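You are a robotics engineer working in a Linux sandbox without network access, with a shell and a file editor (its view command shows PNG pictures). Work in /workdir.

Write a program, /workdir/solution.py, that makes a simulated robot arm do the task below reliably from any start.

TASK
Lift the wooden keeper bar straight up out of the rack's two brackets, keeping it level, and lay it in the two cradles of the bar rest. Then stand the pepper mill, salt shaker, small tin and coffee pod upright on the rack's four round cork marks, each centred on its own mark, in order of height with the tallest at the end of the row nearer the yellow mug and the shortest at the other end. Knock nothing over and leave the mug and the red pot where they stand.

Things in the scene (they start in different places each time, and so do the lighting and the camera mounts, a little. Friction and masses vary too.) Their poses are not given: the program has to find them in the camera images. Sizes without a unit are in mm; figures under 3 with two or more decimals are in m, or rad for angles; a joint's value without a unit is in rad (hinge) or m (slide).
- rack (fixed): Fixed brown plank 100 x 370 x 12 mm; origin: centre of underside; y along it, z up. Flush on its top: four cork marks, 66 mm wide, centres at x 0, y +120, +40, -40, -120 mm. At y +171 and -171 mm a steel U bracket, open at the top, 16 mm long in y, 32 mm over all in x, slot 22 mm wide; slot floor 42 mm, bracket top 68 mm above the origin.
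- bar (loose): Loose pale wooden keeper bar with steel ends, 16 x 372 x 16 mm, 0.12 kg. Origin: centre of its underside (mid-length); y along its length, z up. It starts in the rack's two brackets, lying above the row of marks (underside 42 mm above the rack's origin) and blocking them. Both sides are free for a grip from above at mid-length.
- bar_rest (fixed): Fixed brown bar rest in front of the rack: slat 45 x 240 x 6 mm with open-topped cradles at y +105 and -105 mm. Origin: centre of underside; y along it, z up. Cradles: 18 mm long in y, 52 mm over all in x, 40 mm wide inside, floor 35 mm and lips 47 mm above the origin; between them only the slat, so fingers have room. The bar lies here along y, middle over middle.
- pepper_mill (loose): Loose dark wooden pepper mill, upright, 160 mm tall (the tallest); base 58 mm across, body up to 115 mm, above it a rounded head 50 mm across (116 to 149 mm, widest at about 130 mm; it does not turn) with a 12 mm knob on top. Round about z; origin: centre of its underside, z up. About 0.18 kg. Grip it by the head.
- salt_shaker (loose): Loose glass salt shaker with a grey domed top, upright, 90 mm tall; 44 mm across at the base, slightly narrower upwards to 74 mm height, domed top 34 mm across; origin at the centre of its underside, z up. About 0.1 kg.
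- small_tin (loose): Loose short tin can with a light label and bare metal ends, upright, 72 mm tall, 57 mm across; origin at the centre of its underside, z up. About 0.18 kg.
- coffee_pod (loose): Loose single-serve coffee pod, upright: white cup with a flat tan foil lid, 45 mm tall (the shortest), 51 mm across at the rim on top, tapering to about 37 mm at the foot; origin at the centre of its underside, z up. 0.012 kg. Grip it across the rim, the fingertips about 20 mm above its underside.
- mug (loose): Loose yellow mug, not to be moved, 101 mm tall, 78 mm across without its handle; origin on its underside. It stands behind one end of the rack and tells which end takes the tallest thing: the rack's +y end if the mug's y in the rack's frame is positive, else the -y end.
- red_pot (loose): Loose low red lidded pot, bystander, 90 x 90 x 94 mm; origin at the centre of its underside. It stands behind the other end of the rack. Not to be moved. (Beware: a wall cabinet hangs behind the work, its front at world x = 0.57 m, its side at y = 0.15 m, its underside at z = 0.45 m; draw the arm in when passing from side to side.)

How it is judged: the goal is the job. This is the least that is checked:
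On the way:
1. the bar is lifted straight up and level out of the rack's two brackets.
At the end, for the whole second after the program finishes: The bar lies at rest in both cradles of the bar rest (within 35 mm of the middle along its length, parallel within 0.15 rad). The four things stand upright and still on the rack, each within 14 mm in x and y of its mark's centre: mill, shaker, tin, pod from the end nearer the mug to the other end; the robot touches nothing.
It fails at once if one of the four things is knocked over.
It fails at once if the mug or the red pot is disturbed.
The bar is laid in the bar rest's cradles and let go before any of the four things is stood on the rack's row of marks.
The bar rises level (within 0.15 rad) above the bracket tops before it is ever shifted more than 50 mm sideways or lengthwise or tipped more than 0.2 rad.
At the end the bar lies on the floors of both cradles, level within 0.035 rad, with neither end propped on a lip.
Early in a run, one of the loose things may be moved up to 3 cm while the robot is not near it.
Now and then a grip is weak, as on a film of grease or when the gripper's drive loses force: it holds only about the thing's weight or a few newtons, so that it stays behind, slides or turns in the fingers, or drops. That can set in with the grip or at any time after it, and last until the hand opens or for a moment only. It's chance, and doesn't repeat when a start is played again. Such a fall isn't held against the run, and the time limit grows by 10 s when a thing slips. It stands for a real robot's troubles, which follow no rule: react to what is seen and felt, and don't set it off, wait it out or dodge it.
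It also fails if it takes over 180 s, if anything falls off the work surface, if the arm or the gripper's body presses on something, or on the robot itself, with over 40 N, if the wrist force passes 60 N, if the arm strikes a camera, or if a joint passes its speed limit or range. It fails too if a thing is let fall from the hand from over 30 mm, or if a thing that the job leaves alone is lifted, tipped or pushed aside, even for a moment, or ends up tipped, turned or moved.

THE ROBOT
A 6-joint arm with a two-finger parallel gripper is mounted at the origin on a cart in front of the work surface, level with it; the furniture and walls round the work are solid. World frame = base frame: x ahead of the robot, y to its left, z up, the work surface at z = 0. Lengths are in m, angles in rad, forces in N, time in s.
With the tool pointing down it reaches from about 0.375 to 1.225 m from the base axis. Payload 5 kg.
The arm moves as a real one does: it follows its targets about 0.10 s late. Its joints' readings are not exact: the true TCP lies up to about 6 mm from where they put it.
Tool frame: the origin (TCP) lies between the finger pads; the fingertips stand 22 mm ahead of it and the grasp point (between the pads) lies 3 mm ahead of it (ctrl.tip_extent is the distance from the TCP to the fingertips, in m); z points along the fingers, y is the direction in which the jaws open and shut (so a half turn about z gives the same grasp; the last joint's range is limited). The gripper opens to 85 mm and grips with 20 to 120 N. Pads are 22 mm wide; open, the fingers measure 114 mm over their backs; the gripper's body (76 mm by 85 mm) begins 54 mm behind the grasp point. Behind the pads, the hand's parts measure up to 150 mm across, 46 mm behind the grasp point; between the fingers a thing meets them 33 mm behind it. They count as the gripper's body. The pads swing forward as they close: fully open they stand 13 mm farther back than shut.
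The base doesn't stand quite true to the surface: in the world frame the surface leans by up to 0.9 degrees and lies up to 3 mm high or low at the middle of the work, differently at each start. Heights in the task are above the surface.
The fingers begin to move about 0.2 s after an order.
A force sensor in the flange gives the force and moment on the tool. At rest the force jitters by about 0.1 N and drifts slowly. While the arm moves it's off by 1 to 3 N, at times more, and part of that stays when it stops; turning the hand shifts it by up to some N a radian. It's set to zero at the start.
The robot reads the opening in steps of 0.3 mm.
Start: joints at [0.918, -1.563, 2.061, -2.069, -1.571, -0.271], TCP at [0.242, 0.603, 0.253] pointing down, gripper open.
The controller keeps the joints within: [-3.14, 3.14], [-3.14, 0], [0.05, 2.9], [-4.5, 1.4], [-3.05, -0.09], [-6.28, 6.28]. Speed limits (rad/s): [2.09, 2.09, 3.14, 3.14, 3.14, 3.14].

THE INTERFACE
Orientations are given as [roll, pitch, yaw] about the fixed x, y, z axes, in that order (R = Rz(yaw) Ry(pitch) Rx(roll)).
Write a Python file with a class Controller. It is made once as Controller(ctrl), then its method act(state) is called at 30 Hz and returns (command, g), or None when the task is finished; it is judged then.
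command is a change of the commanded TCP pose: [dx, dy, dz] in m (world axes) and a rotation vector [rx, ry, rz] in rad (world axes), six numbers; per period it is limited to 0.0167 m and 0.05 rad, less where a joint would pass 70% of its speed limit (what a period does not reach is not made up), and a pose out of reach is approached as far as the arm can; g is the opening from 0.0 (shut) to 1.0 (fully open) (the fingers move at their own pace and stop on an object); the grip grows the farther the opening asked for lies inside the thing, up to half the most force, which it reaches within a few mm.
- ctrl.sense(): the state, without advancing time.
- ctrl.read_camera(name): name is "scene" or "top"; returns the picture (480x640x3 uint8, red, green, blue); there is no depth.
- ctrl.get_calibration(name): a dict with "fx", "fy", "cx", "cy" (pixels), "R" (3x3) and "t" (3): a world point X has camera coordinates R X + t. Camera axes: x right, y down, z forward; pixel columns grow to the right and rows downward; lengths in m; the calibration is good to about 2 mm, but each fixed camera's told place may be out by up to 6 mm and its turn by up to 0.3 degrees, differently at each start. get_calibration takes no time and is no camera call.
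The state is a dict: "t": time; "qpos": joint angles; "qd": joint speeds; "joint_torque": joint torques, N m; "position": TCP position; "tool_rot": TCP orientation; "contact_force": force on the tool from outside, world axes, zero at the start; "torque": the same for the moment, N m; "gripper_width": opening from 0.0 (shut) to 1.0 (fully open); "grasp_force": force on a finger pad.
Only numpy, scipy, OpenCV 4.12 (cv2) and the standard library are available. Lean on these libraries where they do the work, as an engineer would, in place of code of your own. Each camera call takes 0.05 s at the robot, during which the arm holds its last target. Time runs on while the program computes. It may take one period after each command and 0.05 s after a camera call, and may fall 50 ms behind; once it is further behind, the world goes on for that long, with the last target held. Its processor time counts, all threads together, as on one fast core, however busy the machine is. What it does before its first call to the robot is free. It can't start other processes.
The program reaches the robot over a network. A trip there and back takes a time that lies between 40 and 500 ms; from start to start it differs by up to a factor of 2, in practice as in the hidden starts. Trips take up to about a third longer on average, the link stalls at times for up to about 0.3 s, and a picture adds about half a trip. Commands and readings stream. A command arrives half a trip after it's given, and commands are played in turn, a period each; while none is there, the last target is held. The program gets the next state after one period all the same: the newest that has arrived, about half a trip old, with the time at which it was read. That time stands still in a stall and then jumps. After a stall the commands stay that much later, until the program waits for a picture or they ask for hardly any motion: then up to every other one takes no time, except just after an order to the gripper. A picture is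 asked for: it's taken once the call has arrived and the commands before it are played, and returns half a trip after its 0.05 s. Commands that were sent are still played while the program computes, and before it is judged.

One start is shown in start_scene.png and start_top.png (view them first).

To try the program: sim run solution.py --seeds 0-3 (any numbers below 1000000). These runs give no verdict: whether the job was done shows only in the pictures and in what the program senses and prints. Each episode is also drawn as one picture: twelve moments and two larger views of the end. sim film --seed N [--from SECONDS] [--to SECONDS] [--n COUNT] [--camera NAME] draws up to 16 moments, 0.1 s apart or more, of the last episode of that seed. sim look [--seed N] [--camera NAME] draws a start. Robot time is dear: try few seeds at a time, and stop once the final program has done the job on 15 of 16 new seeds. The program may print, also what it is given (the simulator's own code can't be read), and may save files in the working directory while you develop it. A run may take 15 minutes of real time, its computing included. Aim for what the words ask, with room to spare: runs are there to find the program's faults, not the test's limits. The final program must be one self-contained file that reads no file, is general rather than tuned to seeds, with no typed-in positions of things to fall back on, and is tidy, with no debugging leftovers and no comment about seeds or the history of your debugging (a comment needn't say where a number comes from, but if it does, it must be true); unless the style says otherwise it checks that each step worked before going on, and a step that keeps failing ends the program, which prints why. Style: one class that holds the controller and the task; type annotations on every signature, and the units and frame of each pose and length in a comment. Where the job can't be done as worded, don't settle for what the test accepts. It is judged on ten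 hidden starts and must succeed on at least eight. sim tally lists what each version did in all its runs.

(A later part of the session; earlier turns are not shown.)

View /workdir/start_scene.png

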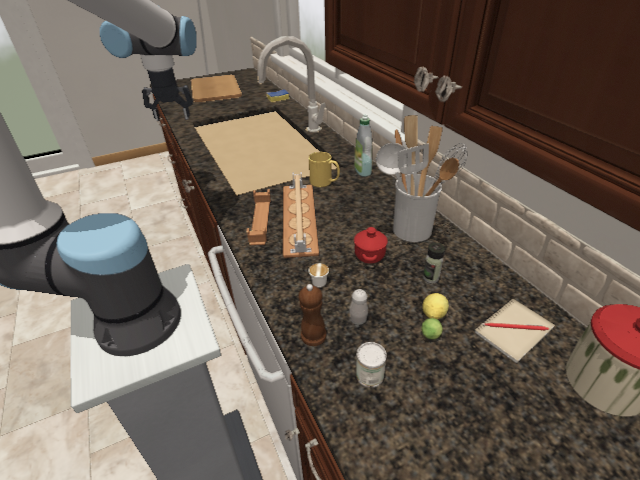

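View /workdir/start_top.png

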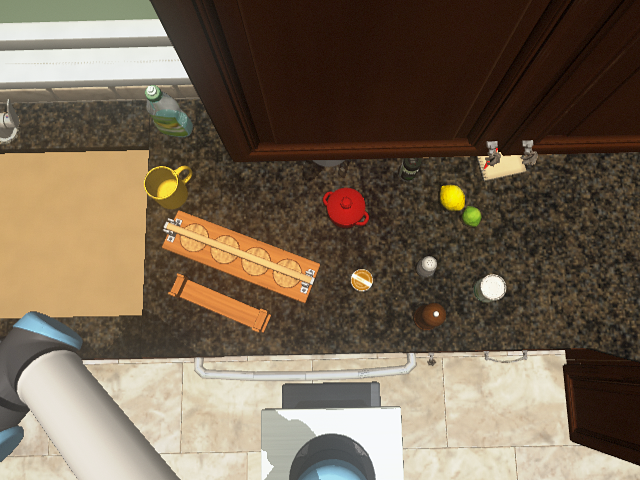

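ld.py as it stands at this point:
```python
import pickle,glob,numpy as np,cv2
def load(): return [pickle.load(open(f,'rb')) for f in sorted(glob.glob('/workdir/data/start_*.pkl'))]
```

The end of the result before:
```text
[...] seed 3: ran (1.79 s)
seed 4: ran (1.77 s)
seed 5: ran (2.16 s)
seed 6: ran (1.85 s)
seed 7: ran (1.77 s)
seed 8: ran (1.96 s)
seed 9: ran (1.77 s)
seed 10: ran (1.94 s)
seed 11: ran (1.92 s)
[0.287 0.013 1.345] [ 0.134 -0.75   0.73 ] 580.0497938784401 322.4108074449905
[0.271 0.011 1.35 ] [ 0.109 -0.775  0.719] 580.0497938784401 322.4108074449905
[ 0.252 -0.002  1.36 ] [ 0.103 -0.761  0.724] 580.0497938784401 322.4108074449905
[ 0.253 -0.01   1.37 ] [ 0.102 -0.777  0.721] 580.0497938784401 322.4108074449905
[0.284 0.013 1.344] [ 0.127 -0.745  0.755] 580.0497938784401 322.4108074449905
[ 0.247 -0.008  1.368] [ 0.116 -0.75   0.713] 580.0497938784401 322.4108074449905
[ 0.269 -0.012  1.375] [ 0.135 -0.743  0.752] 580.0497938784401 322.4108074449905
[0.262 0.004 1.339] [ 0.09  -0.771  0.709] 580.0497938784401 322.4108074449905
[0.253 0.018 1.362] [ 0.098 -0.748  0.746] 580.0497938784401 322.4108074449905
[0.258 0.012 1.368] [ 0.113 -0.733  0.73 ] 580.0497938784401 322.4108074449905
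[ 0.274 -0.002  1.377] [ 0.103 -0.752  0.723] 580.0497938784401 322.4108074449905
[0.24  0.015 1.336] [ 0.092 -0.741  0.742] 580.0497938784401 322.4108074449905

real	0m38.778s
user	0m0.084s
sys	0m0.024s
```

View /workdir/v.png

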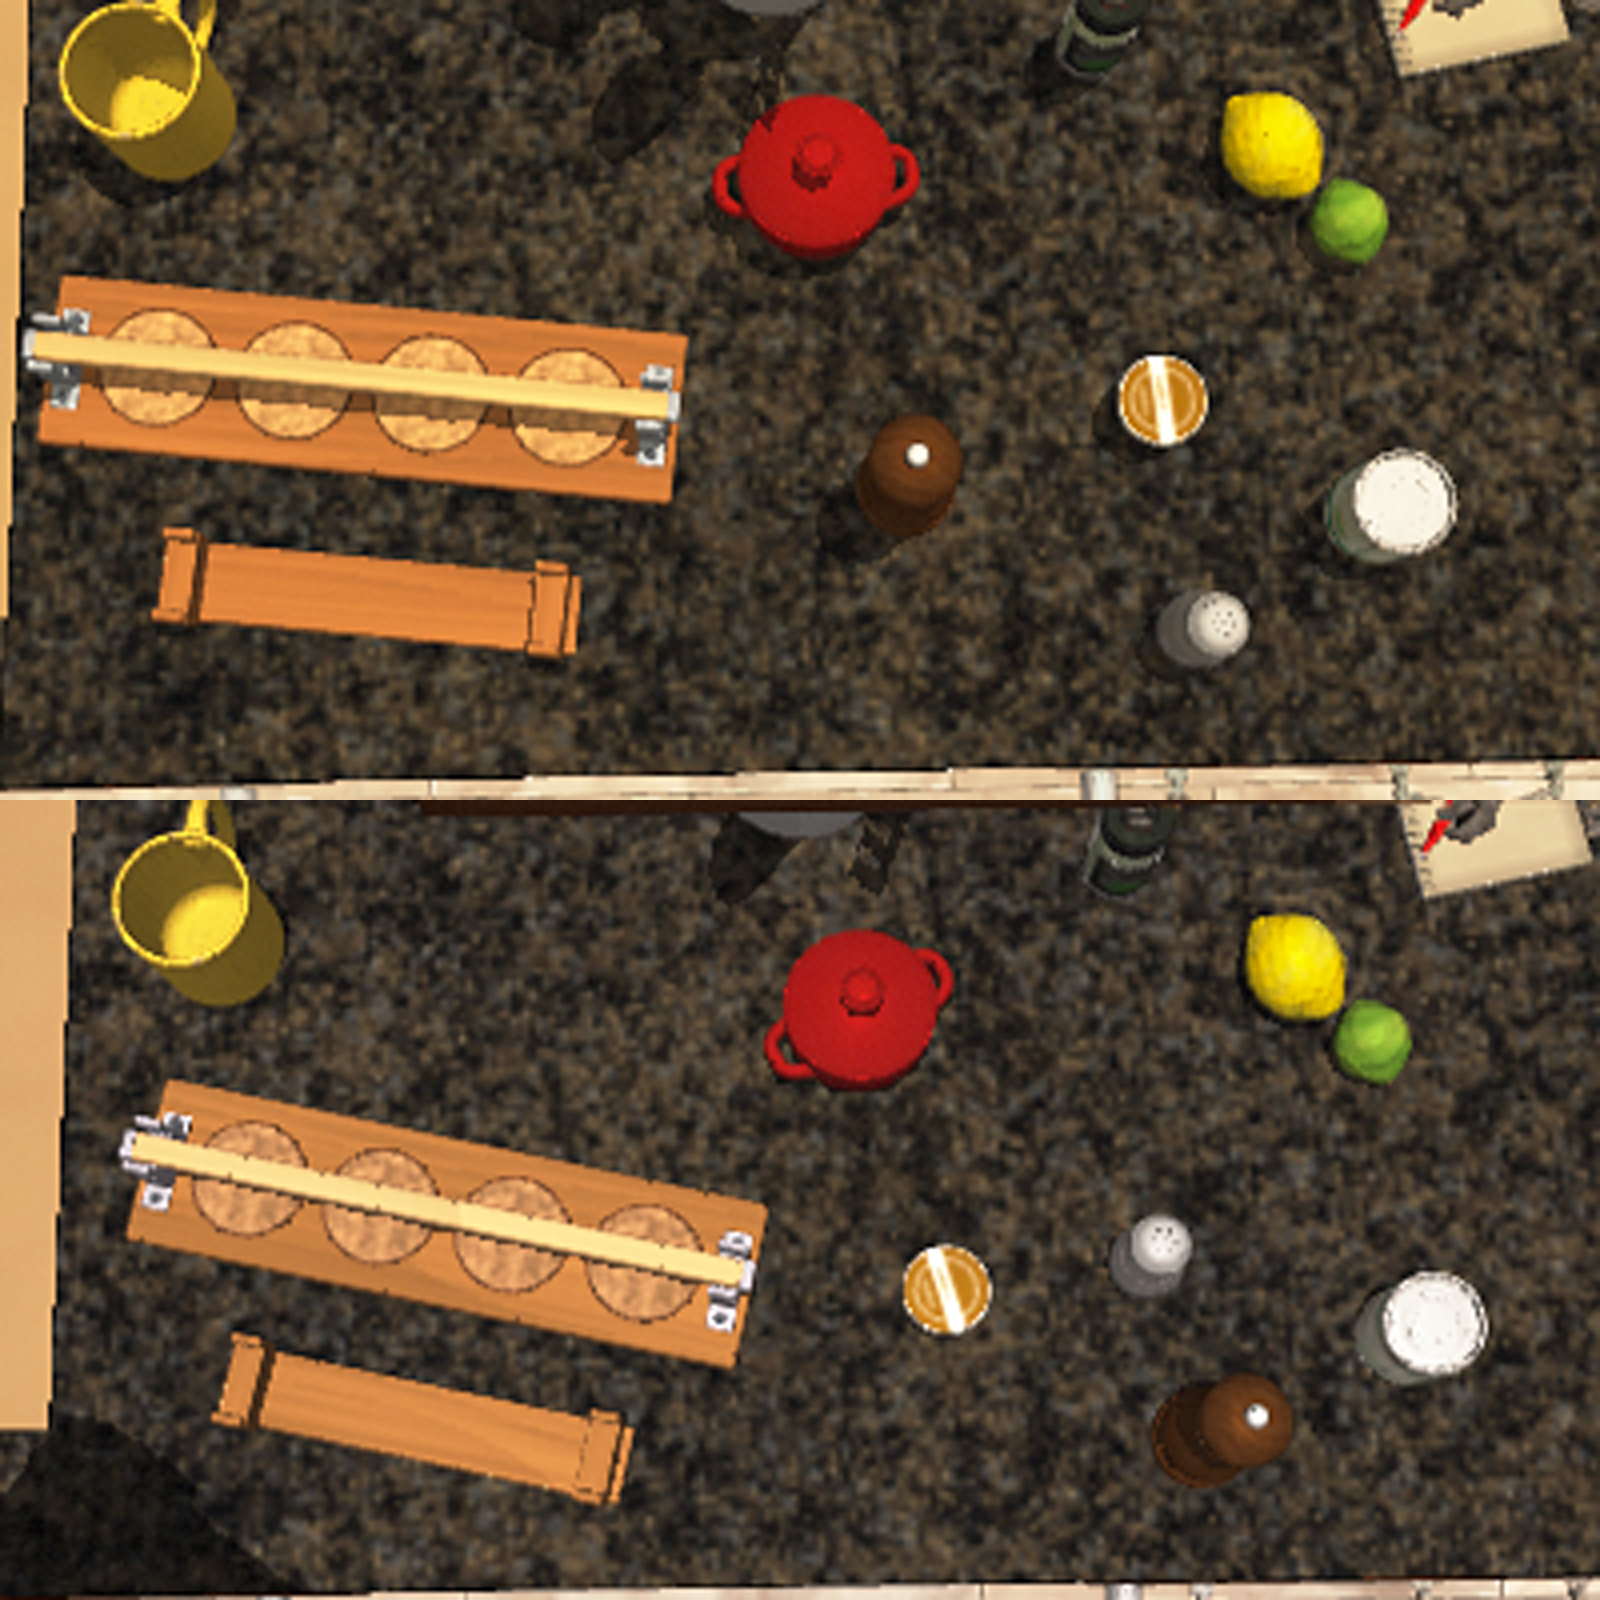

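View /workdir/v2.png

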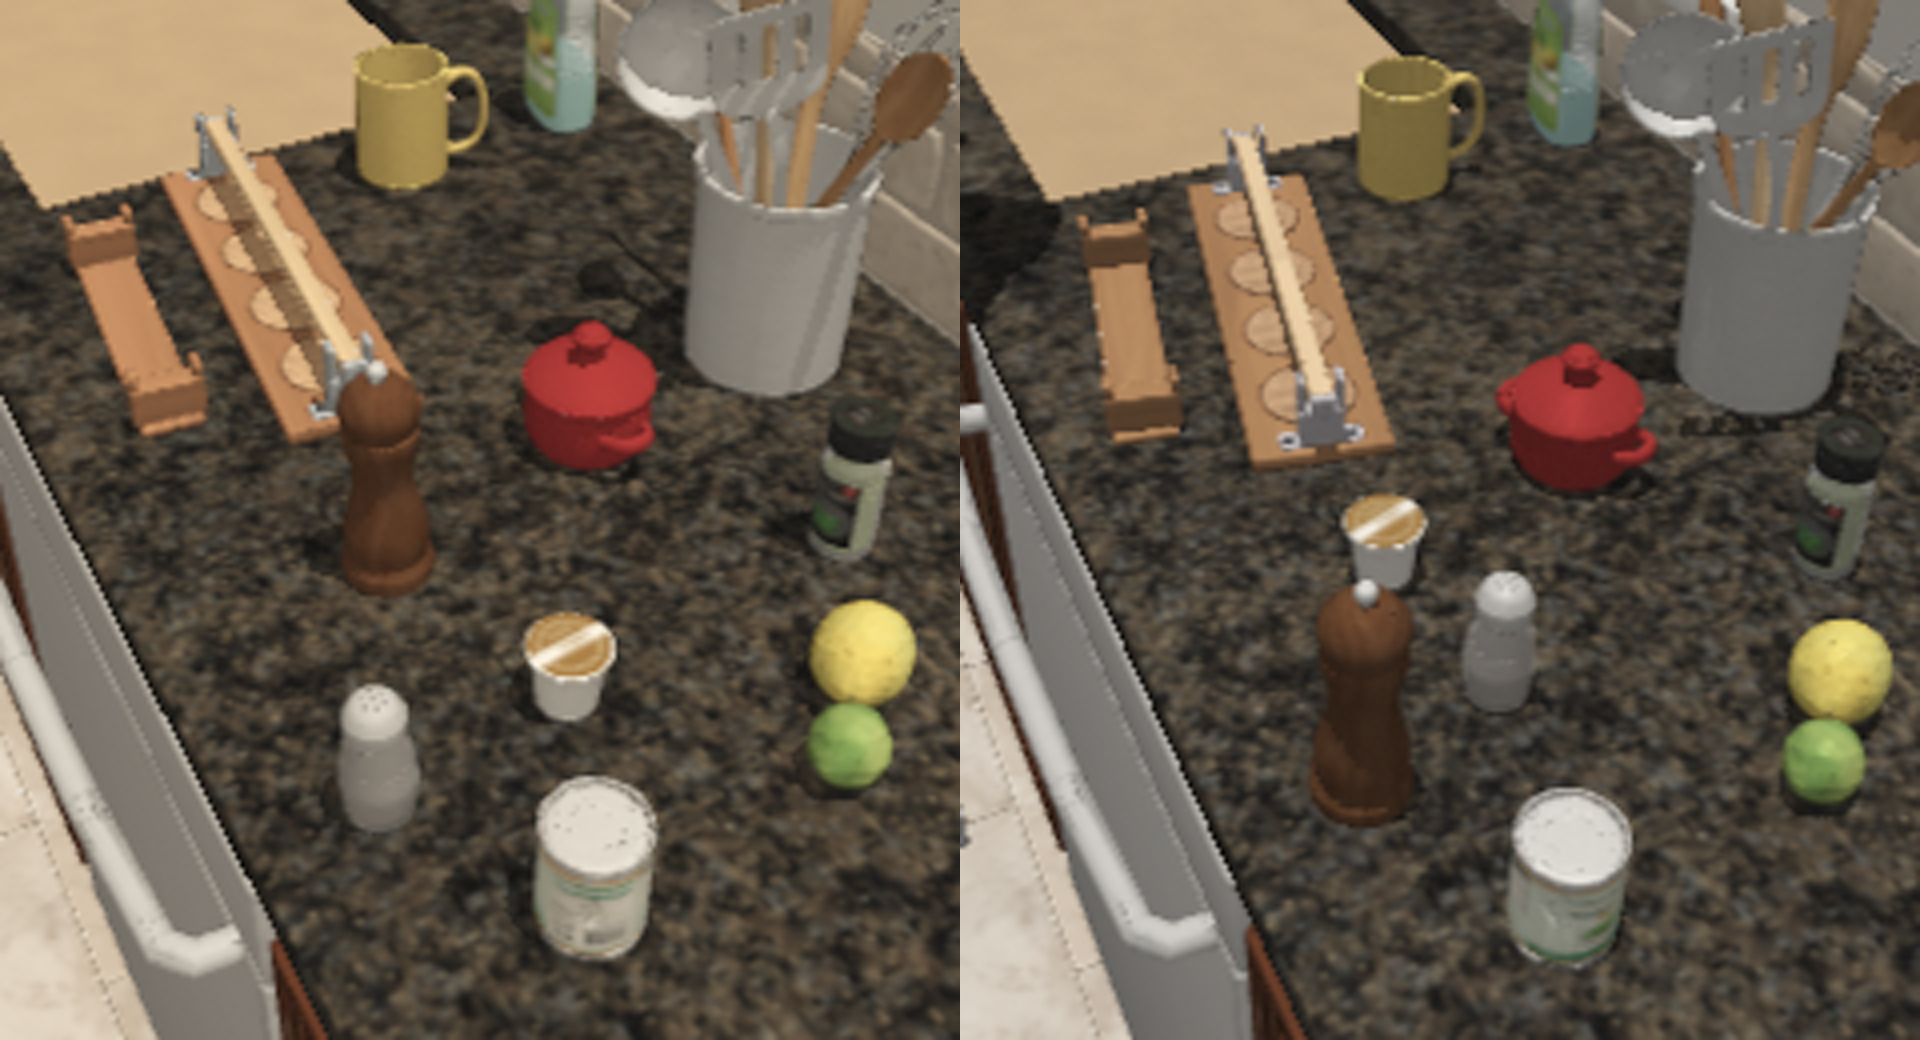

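```bash
cd /workdir; cat >> ld.py <<'E'
def proj(c,X):
    P=np.asarray(X)@c['R'].T+c['t']; return np.stack([c['fx']*P[...,0]/P[...,2]+c['cx'],c['fy']*P[...,1]/P[...,2]+c['cy']],-1)
def back(c,uv,z):
    o=-c['R'].T@c['t']; d=c['R'].T@np.array([(uv[0]-c['cx'])/c['fx'],(uv[1]-c['cy'])/c['fy'],1]); return o+d*(z-o[2])/d[2]
def tri(d,a,b):
    A=0;B=0
    for k,uv in (('top',a),('scene',b)):
        c=d[k+'_cal'];o=-c['R'].T@c['t'];v=back(c,uv,0)-o;v/=np.linalg.norm(v);M=np.eye(3)-np.outer(v,v);A=A+M;B=B+M@o
    return np.linalg.solve(A,B)
E
python3 -c "
from ld import *
D=load();T=[]
for d in D:
    x,y=np.meshgrid(np.arange(.76,.30,-.002),np.arange(.52,-.52,-.002),indexing='ij')
    uv=proj(d['top_cal'],np.stack([x,y,0*x+.012],-1)).astype('f4')
    im=cv2.remap(d['top'][...,::-1].copy(),uv,None,cv2.INTER_LINEAR)
    for X in (.4,.5,.6,.7): cv2.line(im,(0,int((.76-X)/.002)),(520,int((.76-X)/.002)),(255,255,0))
    for Y in (-.4,-.2,0,.2,.4): cv2.line(im,(int((.52-Y)/.002),0),(int((.52-Y)/.002),300),(255,255,0))
    T.append(im)
cv2.imwrite('v.png',np.vstack([np.hstack(T[i*3:i*3+3]) for i in range(4)]))
d=D[0]
cv2.imwrite('v2.png',np.hstack([cv2.resize(d['top'][100:220,440:560,::-1],None,fx=6,fy=6),cv2.resize(d['scene'][20:140,370:490,::-1],None,fx=6,fy=6)]))
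"
```

View /workdir/v.png

View /workdir/v2.png

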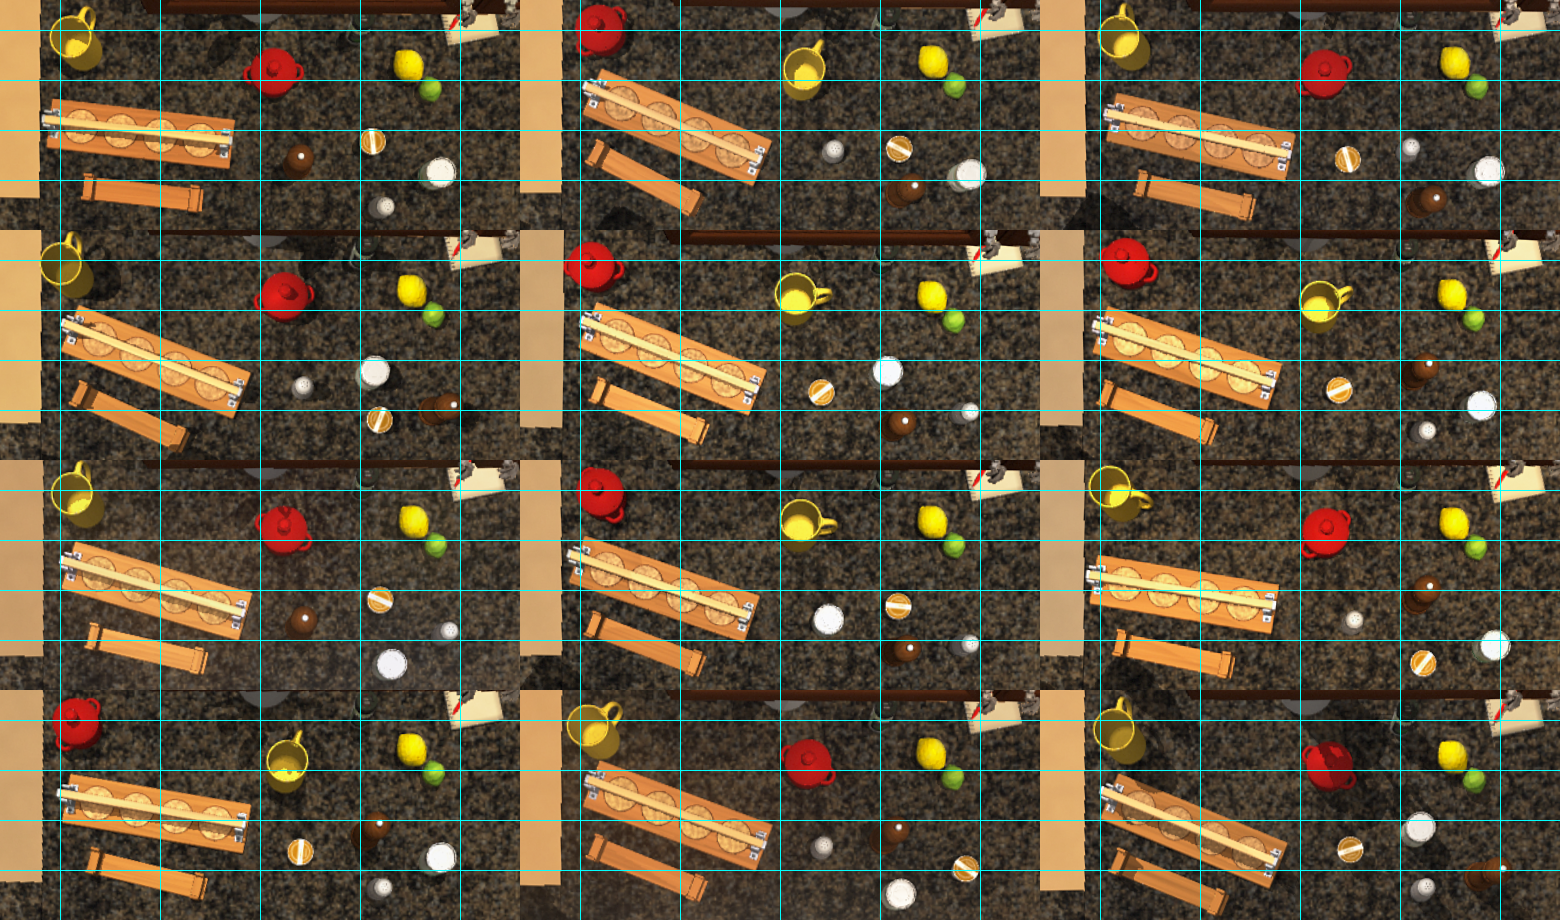

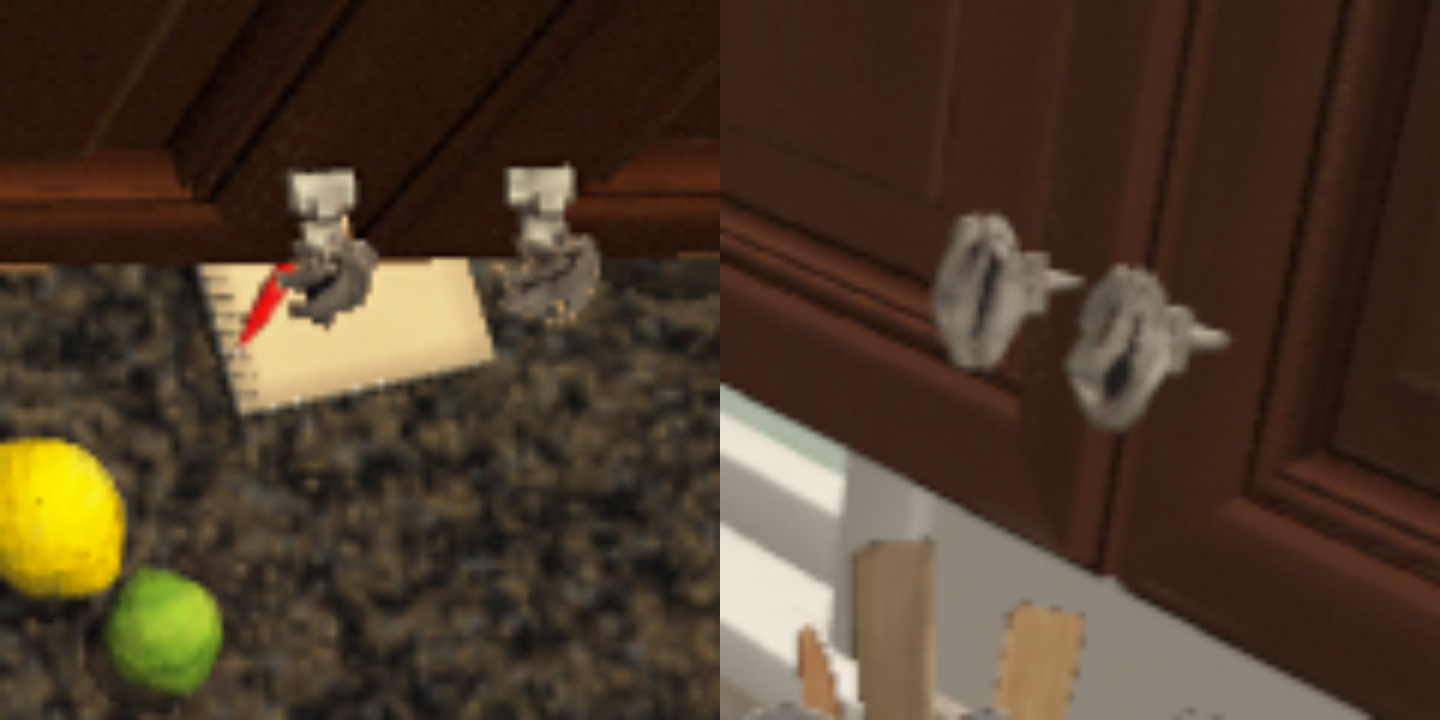

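```bash
cd /workdir; cat > probe1.py <<'E'
import numpy as np, pickle, time, cv2
from scipy.spatial.transform import Rotation as Ro
class Controller:
    def __init__(s,ctrl):
        s.c=ctrl; s.log=[]; s.g=1.; s.pics=[]; s.gen=s.run(); s.tag=''
    def act(s,st):
        s.st=st
        try: d=next(s.gen)
        except StopIteration:
            pickle.dump((s.log,s.pics),open('/workdir/p1.pkl','wb')); return None
        s.log.append((s.tag,st,s.p.copy(),s.g))
        return np.r_[d[:3],0,0,d[3]],s.g
    def mv(s,p,T):
        p0=s.p.copy();n=int(T*30)
        for i in range(1,n+1):
            u=i/n;q=p0+(np.array(p)-p0)*(3*u*u-2*u**3);d=q-s.p;s.p=q;yield d
    def w(s,T):
        for i in range(int(T*30)): yield np.zeros(4)
    def pic(s):
        s.pics.append({k:s.c.read_camera(k) for k in('top','scene')}|{k+'_cal':s.c.get_calibration(k) for k in('top','scene')}|{'st':s.st})
    def run(s):
        s.p=np.r_[s.st['position'],s.st['tool_rot'][2]-np.pi/2]
        # seed 0 only
        s.tag='move';yield from s.mv([.487,.246,.15,-.1],1.8); yield from s.w(.7); s.pic()
        s.tag='down';yield from s.mv([.487,.246,.055,-.1],1.2); yield from s.w(.7); s.pic()
        s.tag='close';f0=s.st['contact_force'].copy()
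        s.g=.55; yield from s.w(1.)
        while s.g>.12 and np.linalg.norm(s.st['contact_force']-f0)<8:
            s.g-=.008/.085/30; yield np.zeros(4)
        s.tag='closed';yield from s.w(1)
        s.tag='open';s.g=.6;yield from s.w(1)
        s.tag='up';yield from s.mv([.487,.246,.12,-.1],.8)
        s.tag='move';s.g=0;yield from s.mv([.42,-.0,.2,-.1],1.5);s.pic()
        yield from s.mv([.42,-.0,.04,-.1],1.5);yield from s.w(.6);s.pic()
        s.tag='touch';f0=s.st['contact_force'].copy()
        while s.st['contact_force'][2]-f0[2]<4 and s.p[2]>0.005:
            s.p[2]-=.005/30; yield np.array([0,0,-.005/30,0])
        s.tag='touched';yield from s.w(1)
        s.tag='up';yield from s.mv([.42,0,.1,-.1],.8);s.g=1;yield from s.w(1.5)
E
sim run probe1.py --seeds 0; python3 -c "
import pickle,numpy as np,cv2
np.set_printoptions(precision=1,suppress=True,linewidth=200)
L,P=pickle.load(open('p1.pkl','rb'))
for i,(t,s,p,g) in enumerate(L):
    if i%4==0 or t in('touched',) and i%2==0: print(t,'%.2f'%s['t'],p[:3]*1e3,(s['position']-p[:3])*1e3,s['contact_force'],'g%.1f w%.1f F%.1f'%(g*85,s['gripper_width']*85,s['grasp_force']))
cv2.imwrite('v.png',np.vstack([np.hstack([P[i][k][...,::-1] for i in (0,1,3)]) for k in('top','scene')]))
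"
```

View /workdir/v.png

```text
seed 0: stopped at 6.27 s: the force at the wrist passed 60 N (6.27 s)
  peaks (forces smoothed over 0.04 s; joint_speed as a share of its limit): {'wrist_N': 62.22, 'joint_speed': 0.32}
seed 0 drawn, picture: /workdir/pics/film_13_0.png
1 run
Traceback (most recent call last):
  File "<string>", line 4, in <module>
    L,P=pickle.load(open('p1.pkl','rb'))
                    ~~~~^^^^^^^^^^^^^^^
FileNotFoundError: [Errno 2] No such file or directory: 'p1.pkl'
```

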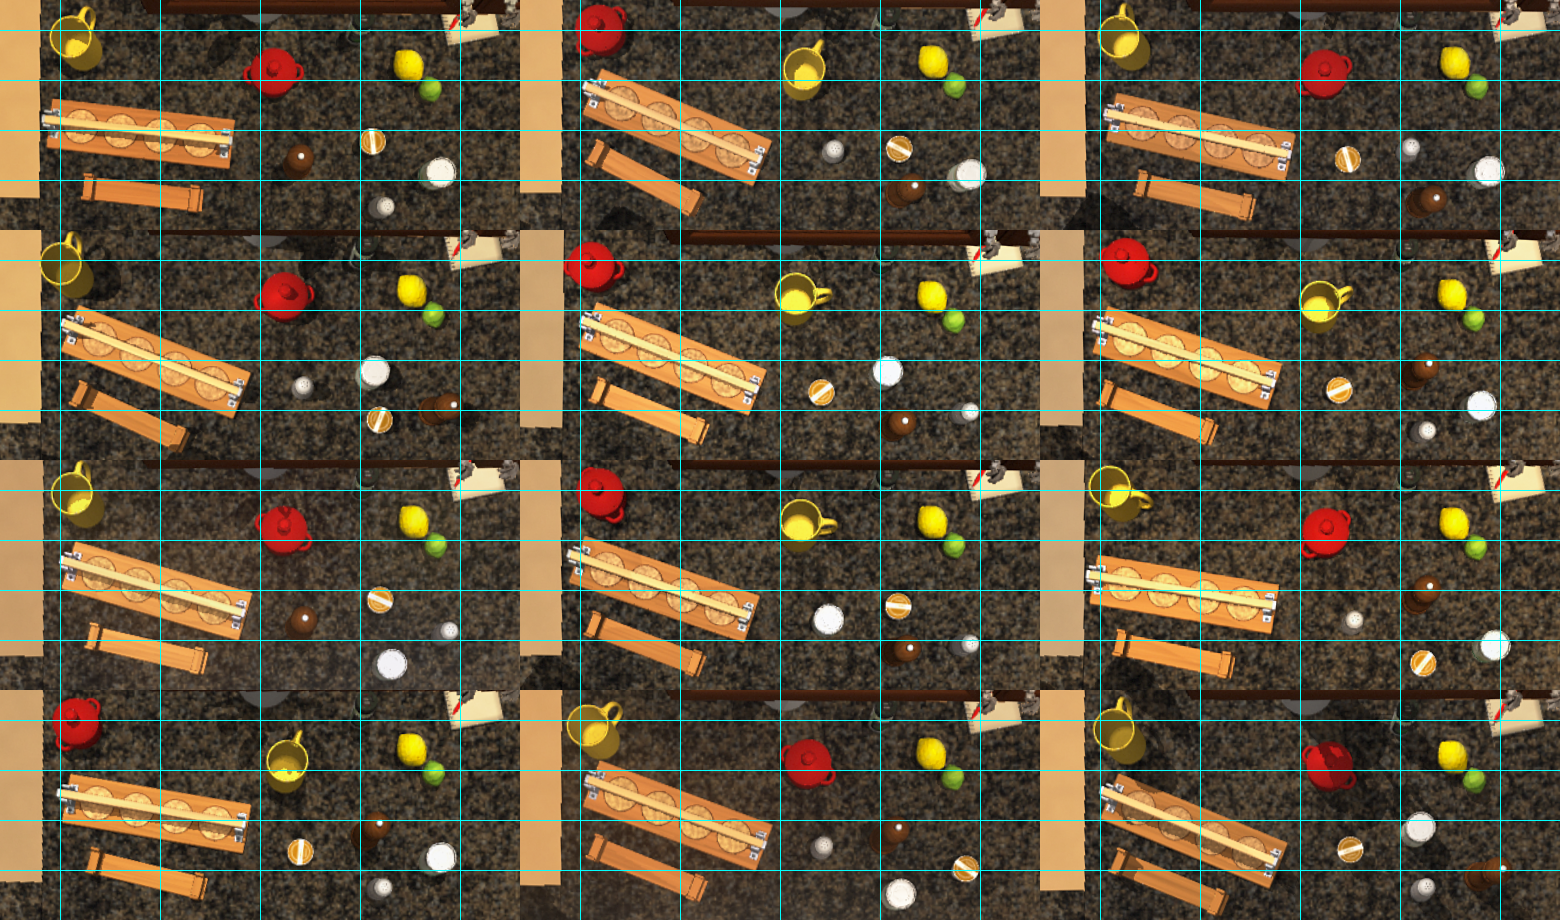

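```bash
cd /workdir; cat > show1.py <<'E'
import pickle,numpy as np,cv2
np.set_printoptions(precision=1,suppress=True,linewidth=200)
L,P=pickle.load(open('p1.pkl','rb'))
for i,(t,s,p,g) in enumerate(L):
    if i%4==0 or t in('touched','closed') and i%2==0: print(t,'%.2f'%s['t'],p[:3]*1e3,(s['position']-p[:3])*1e3,s['contact_force'],'g%.1f w%.1f F%.1f'%(g*85,s['gripper_width']*85,s['grasp_force']))
cv2.imwrite('v.png',np.vstack([np.hstack([p[k][...,::-1] for p in P[:2]+P[3:]]) for k in('top','scene')]))
E
sed -i "s/        return np.r_\[d/        if len(s.log)%15==0 and s.tag in ('close','closed','touch','touched'): pickle.dump((s.log,s.pics),open('\/workdir\/p1.pkl','wb'))\n        return np.r_[d/; s/\.487,\.246/.494,.238/g" probe1.py; sim run probe1.py --seeds 1; python3 show1.py
```

View /workdir/v.png

```text
seed 1: stopped at 21.74 s: the force at the wrist passed 60 N (21.74 s)
  peaks (forces smoothed over 0.04 s; joint_speed as a share of its limit): {'wrist_N': 62.11, 'joint_speed': 0.33}
seed 1 drawn, picture: /workdir/pics/film_14_1.png
1 run
move 0.00 [242.5 602.8 253.2] [-0.3  0.4  0.1] [0. 0. 0.] g85.0 w85.1 F0.0
move 0.02 [248.3 594.4 250.9] [-6.1  8.8  2.5] [ 0.1 -0.4 -0.1] g85.0 w85.1 F0.0
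move 0.17 [260.8 576.2 245.7] [-18.6  27.    7.6] [-0.2  0.6  0.2] g85.0 w85.1 F0.0
move 0.30 [278.9 549.9 238.3] [-34.3  49.9  14.2] [-0.6  1.7  0.5] g85.0 w85.1 F0.0
move 0.42 [301.4 517.4 229.1] [-49.7  72.2  20.4] [0.2 0.9 0.5] g85.0 w85.1 F0.0
move 0.56 [326.8 480.5 218.6] [-61.9  90.   25.5] [0.2 2.2 1.2] g85.0 w85.1 F0.0
move 0.68 [354.1 440.9 207.4] [-76.  110.3  31.2] [-1.6  2.1 -0.3] g85.0 w85.1 F0.0
move 0.83 [382.1 400.4 195.9] [-79.6 116.1  32.9] [-0.8  1.   0.5] g85.0 w85.1 F0.0
move 0.91 [409.4 360.7 184.7] [-93.  135.5  38.4] [-0.2  2.3 -0.6] g85.0 w85.1 F0.0
move 1.09 [434.8 323.8 174.3] [-81.5 119.   33.7] [-1.   1.5  0.2] g85.0 w85.1 F0.0
move 1.20 [457.2 291.3 165.1] [-81.3 118.7  33.6] [ 0.3  0.9 -0.4] g85.0 w85.1 F0.0
move 1.37 [475.3 265.1 157.7] [-65.3  95.5  27. ] [1.3 1.3 1.3] g85.0 w85.1 F0.0
move 1.47 [487.9 246.8 152.5] [-58.7  85.9  24.3] [ 1.4  1.5 -1. ] g85.0 w85.1 F0.0
move 1.62 [493.7 238.4 150.1] [-37.6  55.   15.5] [ 0.3  1.2 -0.6] g85.0 w85.1 F0.0
move 1.77 [494. 238. 150.] [-18.8  27.5   7.7] [ 0.3  0.9 -0.3] g85.0 w85.1 F0.0
move 1.89 [494. 238. 150.] [-7.  10.4  2.9] [1.1 0.2 0.6] g85.0 w85.1 F0.0
move 2.00 [494. 238. 150.] [-1.6  2.4  0.6] [1.3 0.4 0.1] g85.0 w85.1 F0.0
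move 2.17 [494. 238. 150.] [-0.  0. -0.] [ 0.6  1.1 -0.5] g85.0 w85.1 F0.0
move 2.27 [494. 238. 150.] [ 0. -0. -0.] [ 0.6  1.  -0.4] g85.0 w85.1 F0.0
down 3.22 [494.  238.  149.2] [ 0.  -0.   0.8] [ 0.5  1.3 -0.3] g85.0 w85.1 F0.0
down 3.36 [494. 238. 143.] [ 0. -0.  7.] [ 0.2  1.4 -0.6] g85.0 w85.1 F0.0
down 3.48 [494.  238.  132.1] [ 0.   0.  17.8] [ 0.6  1.4 -0.3] g85.0 w85.1 F0.0
down 3.59 [494.  238.  118.1] [ 0.1  0.  30.4] [ 1.   1.5 -0.3] g85.0 w85.1 F0.0
down 3.75 [494.  238.  102.5] [ 0.1  0.  39.1] [1.8 1.4 0.3] g85.0 w85.1 F0.0
down 3.88 [494.  238.   86.9] [ 0.1  0.  43.9] [0.8 0.7 0.8] g85.0 w85.1 F0.0
down 4.01 [494.  238.   72.9] [ 0.1  0.  44.8] [ 0.3  1.6 -0.3] g85.0 w85.1 F0.0
down 4.13 [494. 238.  62.] [ 0.1  0.  41.2] [1.  0.8 0.4] g85.0 w85.1 F0.0
down 4.28 [494.  238.   55.8] [ 0.   0.  30.9] [1.4 1.2 0.2] g85.0 w85.1 F0.0
down 4.42 [494. 238.  55.] [-0.  -0.  17.2] [1.  0.3 0.2] g85.0 w85.1 F0.0
down 4.54 [494. 238.  55.] [-0.1 -0.   7.2] [ 1.   1.1 -0. ] g85.0 w85.1 F0.0
down 4.68 [494. 238.  55.] [-0.1 -0.   1.1] [ 0.8  1.1 -0.3] g85.0 w85.1 F0.0
down 4.80 [494. 238.  55.] [-0.1 -0.   0. ] [1.1 1.5 0.5] g85.0 w85.1 F0.0
down 4.94 [494. 238.  55.] [-0. -0. -0.] [1.3 1.4 0.6] g85.0 w85.1 F0.0
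close 5.08 [494. 238.  55.] [ 0. -0.  0.] [0.8 1.4 0.6] g46.8 w85.1 F0.0
close 5.98 [494. 238.  55.] [-0. -0.  0.] [0.7 1.  0.7] g46.8 w85.1 F0.0
close 6.10 [494. 238.  55.] [ 0. -0.  0.] [0.6 1.2 0.9] g46.8 w85.1 F0.0
close 6.24 [494. 238.  55.] [ 0. -0. -0.] [0.8 0.9 0.7] g46.8 w85.1 F0.0
close 6.38 [494. 238.  55.] [ 0. -0.  0.] [0.6 1.3 0.8] g46.8 w78.5 F0.0
close 6.50 [494. 238.  55.] [-0. -0.  0.] [0.7 1.1 0.7] g46.8 w61.1 F0.0
close 6.62 [494. 238.  55.] [0. 0. 0.] [0.6 1.  0.7] g46.8 w47.0 F0.0
close 6.78 [494. 238.  55.] [ 0. -0.  0.] [0.8 0.9 0.6] g46.8 w46.6 F0.0
close 6.91 [494. 238.  55.] [ 0. -0.  0.] [0.7 1.  0.8] g45.9 w46.6 F0.0
close 6.99 [494. 238.  55.] [-0. -0. -0.] [0.7 1.2 0.5] g44.9 w46.6 F0.0
close 7.18 [494. 238.  55.] [0. 0. 0.] [0.6 0.9 0.5] g43.8 w46.6 F0.0
close 7.30 [494. 238.  55.] [0. 0. 0.] [0.7 1.1 0.4] g42.7 w46.3 F0.0
close 7.45 [494. 238.  55.] [-0.  0.  0.] [0.9 1.  0.6] g41.7 w45.7 F0.0
close 7.58 [494. 238.  55.] [0. 0. 0.] [0.9 1.  0.7] g40.6 w44.7 F0.0
close 7.70 [494. 238.  55.] [-0.  0. -0.] [0.9 0.9 0.7] g39.5 w43.7 F0.0
close 7.84 [494. 238.  55.] [-0. -0. -0.] [0.7 1.2 0.6] g38.5 w42.7 F0.0
close 7.98 [494. 238.  55.] [0. 0. 0.] [0.7 0.9 0.6] g37.4 w41.4 F0.0
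close 8.11 [494. 238.  55.] [-0. -0. -0.] [0.8 1.  0.5] g36.4 w40.4 F0.0
close 8.25 [494. 238.  55.] [ 0. -0.  0.] [0.8 0.9 0.6] g35.3 w39.4 F0.0
close 8.36 [494. 238.  55.] [ 0. -0.  0.] [1.  0.8 0.6] g34.2 w38.4 F0.0
close 8.50 [494. 238.  55.] [-0. -0.  0.] [1.1 1.1 0.8] g33.2 w37.1 F0.0
close 8.65 [494. 238.  55.] [0. 0. 0.] [0.8 1.1 0.6] g32.1 w36.1 F0.0
close 8.78 [494. 238.  55.] [-0. -0. -0.] [0.6 1.1 0.7] g31.0 w35.1 F0.0
close 8.92 [494. 238.  55.] [ 0. -0.  0.] [0.6 1.2 0.6] g30.0 w33.8 F0.0
close 9.03 [494. 238.  55.] [-0. -0.  0.] [1.  0.8 0.7] g28.9 w32.8 F0.0
close 9.18 [494. 238.  55.] [ 0. -0.  0.] [0.9 1.  0.7] g27.8 w31.9 F0.0
close 9.32 [494. 238.  55.] [ 0. -0.  0.] [0.6 1.2 0.7] g26.8 w30.9 F0.0
close 9.41 [494. 238.  55.] [0. 0. 0.] [0.8 1.2 1.1] g25.7 w29.9 F0.0
close 9.57 [494. 238.  55.] [0.1 0.  0. ] [1.2 1.  1.2] g24.6 w28.6 F0.2
close 9.72 [494. 238.  55.] [0.1 0.  0.1] [1.4 1.  1.2] g23.6 w27.6 F0.2
close 9.84 [494. 238.  55.] [0.1 0.  0.1] [1.1 1.1 1.3] g22.5 w26.6 F0.2
close 9.97 [494. 238.  55.] [0.1 0.  0.1] [1.  1.2 0.9] g21.4 w25.6 F0.2
close 10.10 [494. 238.  55.] [0.1 0.  0.1] [0.7 1.1 0.7] g20.4 w24.3 F0.1
close 10.20 [494. 238.  55.] [ 0.1 -0.   0.1] [1.4 0.7 1.4] g19.3 w23.6 F0.2
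close 10.37 [494. 238.  55.] [ 0.4 -0.   0.2] [ 6.6  0.2 -1.7] g18.2 w22.3 F3.0
closed 10.47 [494. 238.  55.] [ 0.7 -0.   0.4] [ 9.8 -0.  -3. ] g17.7 w21.7 F4.3
closed 10.57 [494. 238.  55.] [ 1.  -0.1  0.5] [12.6 -0.4 -3.8] g17.7 w20.7 F5.8
closed 10.65 [494. 238.  55.] [ 1.2 -0.1  0.6] [14.1 -0.6 -4.1] g17.7 w20.4 F6.6
closed 10.72 [494. 238.  55.] [ 1.4 -0.1  0.7] [15.8 -1.2 -4.9] g17.7 w19.7 F7.5
closed 10.78 [494. 238.  55.] [ 1.6 -0.1  0.9] [18.  -1.1 -5.5] g17.7 w19.4 F8.5
closed 10.85 [494. 238.  55.] [ 1.8 -0.1  1. ] [19.8 -1.4 -5.7] g17.7 w18.7 F9.5
closed 10.90 [494. 238.  55.] [ 2.  -0.1  1. ] [23.2 -1.9 -6.9] g17.7 w18.4 F11.0
closed 10.97 [494. 238.  55.] [ 2.2 -0.1  1.1] [22.5 -2.  -6.5] g17.7 w18.1 F10.8
closed 11.04 [494. 238.  55.] [ 2.2 -0.2  1.1] [22.5 -2.2 -6.9] g17.7 w18.1 F10.9
closed 11.10 [494. 238.  55.] [ 2.2 -0.1  1.1] [22.7 -2.  -6.6] g17.7 w18.1 F10.9
closed 11.17 [494. 238.  55.] [ 2.2 -0.1  1.1] [23.  -2.2 -6.7] g17.7 w18.1 F10.9
closed 11.24 [494. 238.  55.] [ 2.2 -0.1  1.1] [22.5 -1.8 -7. ] g17.7 w18.1 F10.9
closed 11.32 [494. 238.  55.] [ 2.2 -0.1  1.2] [22.9 -2.2 -6.8] g17.7 w18.1 F10.9
closed 11.36 [494. 238.  55.] [ 2.2 -0.2  1.1] [22.7 -1.9 -6.5] g17.7 w18.1 F10.9
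closed 11.45 [494. 238.  55.] [ 2.2 -0.1  1.1] [22.8 -1.9 -6.8] g17.7 w18.1 F10.9
open 11.56 [494. 238.  55.] [ 2.2 -0.2  1.1] [22.8 -2.  -6.8] g51.0 w18.1 F10.9
open 11.72 [494. 238.  55.] [ 2.2 -0.1  1.1] [22.6 -2.  -6.6] g51.0 w18.1 F10.9
open 11.85 [494. 238.  55.] [ 2.2 -0.2  1.1] [22.7 -2.1 -6.7] g51.0 w18.1 F10.9
open 11.97 [494. 238.  55.] [ 0.5 -0.   0.3] [0.6 0.4 0. ] g51.0 w27.6 F0.0
open 12.12 [494. 238.  55.] [ 0. -0.  0.] [1.4 0.4 0.2] g51.0 w49.6 F0.0
open 12.22 [494. 238.  55.] [ 0. -0.  0.] [1.2 0.4 0.4] g51.0 w50.9 F0.0
open 12.32 [494. 238.  55.] [ 0. -0.  0.] [1.3 0.8 0.3] g51.0 w50.9 F0.0
up 12.46 [494.  238.   56.3] [-0.  -0.  -1.3] [0.9 0.5 0.3] g51.0 w50.9 F0.0
up 12.64 [494.  238.   65.2] [ -0.   -0.  -10.2] [0.9 0.6 0.3] g51.0 w50.9 F0.0
up 12.78 [494.  238.   79.5] [ -0.   -0.  -24.4] [ 1.1  0.7 -0. ] g51.0 w50.9 F0.0
up 12.92 [494.  238.   95.5] [ -0.2  -0.  -36.6] [ 1.3  0.9 -0.4] g51.0 w50.9 F0.0
up 13.06 [494.  238.  109.8] [ -0.1  -0.  -39.3] [ 0.6  1.3 -0.9] g51.0 w50.9 F0.0
up 13.16 [494.  238.  118.7] [ -0.   -0.  -36.9] [-0.1  0.9 -0.3] g51.0 w50.9 F0.0
move 13.30 [493.6 236.6 120.5] [  0.5   1.4 -21.9] [1.  1.7 0.1] g0.0 w50.9 F0.0
move 13.43 [490.4 226.4 123.9] [  3.7  11.6 -12.8] [ 1.3  0.8 -0.3] g0.0 w50.9 F0.0
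move 13.57 [484.7 208.  130.1] [  9.5  30.  -11. ] [ 0.8  1.  -0.1] g0.0 w50.9 F0.0
move 13.71 [477.  183.2 138.4] [ 15.8  50.7 -17.1] [ 1.   2.3 -0.8] g0.0 w50.9 F0.0
move 13.82 [468.  154.2 148.2] [ 22.1  71.  -23.9] [ 1.7  2.  -1.4] g0.0 w35.5 F0.0
move 13.97 [458.2 123.  158.7] [ 26.5  85.1 -28.7] [1.5 2.1 0.2] g0.0 w12.8 F0.0
move 14.11 [448.4  91.5 169.3] [ 28.9  92.5 -31.1] [1.6 1.  0.2] g0.0 w0.0 F0.0
move 14.22 [439.2  61.7 179.3] [ 31.   99.1 -33.3] [1.  1.  0.2] g0.0 w0.0 F0.0
move 14.37 [431.1  35.7 188. ] [ 28.4  90.4 -30.3] [0.4 1.4 0.3] g0.0 w0.0 F0.0
move 14.51 [424.8  15.5 194.8] [ 24.4  77.4 -25.9] [ 1.   2.1 -1.1] g0.0 w0.0 F0.0
move 14.65 [420.9   3.  199. ] [ 18.4  58.4 -19.6] [1.  0.3 0.1] g0.0 w0.0 F0.0
move 14.72 [420.    0.  199.8] [ 14.7  46.4 -15.3] [0.5 0.7 0.1] g0.0 w0.0 F0.0
move 15.71 [420.    0.  194.5] [-0.  -0.   5.5] [ 0.7  1.2 -0.4] g0.0 w0.0 F0.0
move 15.84 [420.    0.  183.4] [ 0.  -0.  16.6] [ 0.9  0.9 -0.3] g0.0 w0.0 F0.0
move 15.97 [420.    0.  167.7] [ 0.1 -0.  31. ] [0.5 0.9 0.7] g0.0 w0.0 F0.0
move 16.05 [420.    0.  148.7] [ 0.1 -0.1 46.6] [0.5 0.9 0.7] g0.0 w0.0 F0.0
move 16.24 [420.   0. 128.] [ 0.1 -0.  51.2] [0.7 2.  0.8] g0.0 w0.0 F0.0
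move 16.38 [420.    0.  106.7] [ 0.2 -0.1 55.9] [0.8 0.4 1.1] g0.0 w0.0 F0.0
move 16.48 [420.    0.   86.3] [ 0.1 -0.  61.2] [ 0.2  0.5 -0.1] g0.0 w0.0 F0.0
move 16.64 [420.    0.   68.1] [ 0.2 -0.1 55.5] [1.3 0.6 0.6] g0.0 w0.0 F0.0
move 16.74 [420.    0.   53.4] [ 0.2 -0.1 54.4] [1.  1.8 0.5] g0.0 w0.0 F0.0
move 16.91 [420.    0.   43.6] [ 0.1 -0.  39. ] [ 1.3  0.4 -0.3] g0.0 w0.0 F0.0
move 17.03 [420.   0.  40.] [ 0. -0. 26.] [1.6 0.9 0.4] g0.0 w0.0 F0.0
move 17.14 [420.   0.  40.] [ 0.  -0.  14.3] [ 0.6  1.3 -0.1] g0.0 w0.0 F0.0
move 17.31 [420.   0.  40.] [-0.1  0.   2.8] [ 1.3  0.7 -1. ] g0.0 w0.0 F0.0
move 17.44 [420.   0.  40.] [-0.1  0.   0.2] [1.  0.8 0.1] g0.0 w0.0 F0.0
move 17.52 [420.   0.  40.] [-0.1  0.   0. ] [1.2 0.8 0.1] g0.0 w0.0 F0.0
touch 18.47 [420.    0.   39.7] [ 0.  -0.   0.3] [1.  0.9 0.6] g0.0 w0.0 F0.0
touch 18.61 [420.   0.  39.] [ 0. -0.  1.] [1.1 1.1 0.1] g0.0 w0.0 F0.0
touch 18.72 [420.    0.   38.3] [ 0.  -0.   1.7] [1.  1.2 0.3] g0.0 w0.0 F0.0
touch 18.88 [420.    0.   37.7] [ 0.  -0.   1.9] [0.8 0.7 0.4] g0.0 w0.0 F0.0
touch 18.99 [420.   0.  37.] [ 0. -0.  2.] [1.2 0.6 0.4] g0.0 w0.0 F0.0
touch 19.09 [420.    0.   36.3] [ 0.  -0.   2.2] [1.  0.2 0.3] g0.0 w0.0 F0.0
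touch 19.28 [420.    0.   35.7] [ 0.  -0.   1.9] [1.1 0.6 0.2] g0.0 w0.0 F0.0
touch 19.41 [420.   0.  35.] [ 0.  -0.   1.9] [1.4 0.6 0.2] g0.0 w0.0 F0.0
touch 19.54 [420.    0.   34.3] [ 0.  -0.   1.9] [ 1.  -0.   0.2] g0.0 w0.0 F0.0
touch 19.68 [420.    0.   33.7] [ 0.  -0.   1.9] [0.4 0.6 0.6] g0.0 w0.0 F0.0
touch 19.81 [420.   0.  33.] [-0.  -0.   1.9] [ 0.7 -0.   0.3] g0.0 w0.0 F0.0
touch 19.92 [420.    0.   32.3] [-0. -0.  2.] [0.8 0.4 0.4] g0.0 w0.0 F0.0
touch 20.05 [420.    0.   31.7] [-0.  0.  2.] [0.4 0.5 0.1] g0.0 w0.0 F0.0
touch 20.21 [420.   0.  31.] [-0.  -0.   1.9] [0.6 0.7 0.3] g0.0 w0.0 F0.0
touch 20.33 [420.    0.   30.3] [-0.   0.   1.9] [ 0.7  0.8 -0.3] g0.0 w0.0 F0.0
touch 20.48 [420.    0.   29.7] [-0.  -0.   1.9] [ 1.   0.9 -0.3] g0.0 w0.0 F0.0
touch 20.60 [420.   0.  29.] [-0.   0.   1.9] [0.7 0.7 0.3] g0.0 w0.0 F0.0
touch 20.73 [420.    0.   28.3] [-0.  0.  2.] [0.6 0.1 0.7] g0.0 w0.0 F0.0
touch 20.87 [420.    0.   27.7] [-0. -0.  2.] [0.8 0.  0.3] g0.0 w0.0 F0.0
touch 21.01 [420.   0.  27.] [-0.   0.   1.9] [0.9 0.7 0.4] g0.0 w0.0 F0.0
touch 21.09 [420.    0.   26.3] [-0.  -0.   2.2] [1.  0.3 0.4] g0.0 w0.0 F0.0
touch 21.27 [420.    0.   25.7] [-0.  -0.   1.9] [1.1 0.9 0.3] g0.0 w0.0 F0.0
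touch 21.35 [420.   0.  25.] [-0.  -0.   2.2] [0.8 0.8 0.3] g0.0 w0.0 F0.0
```

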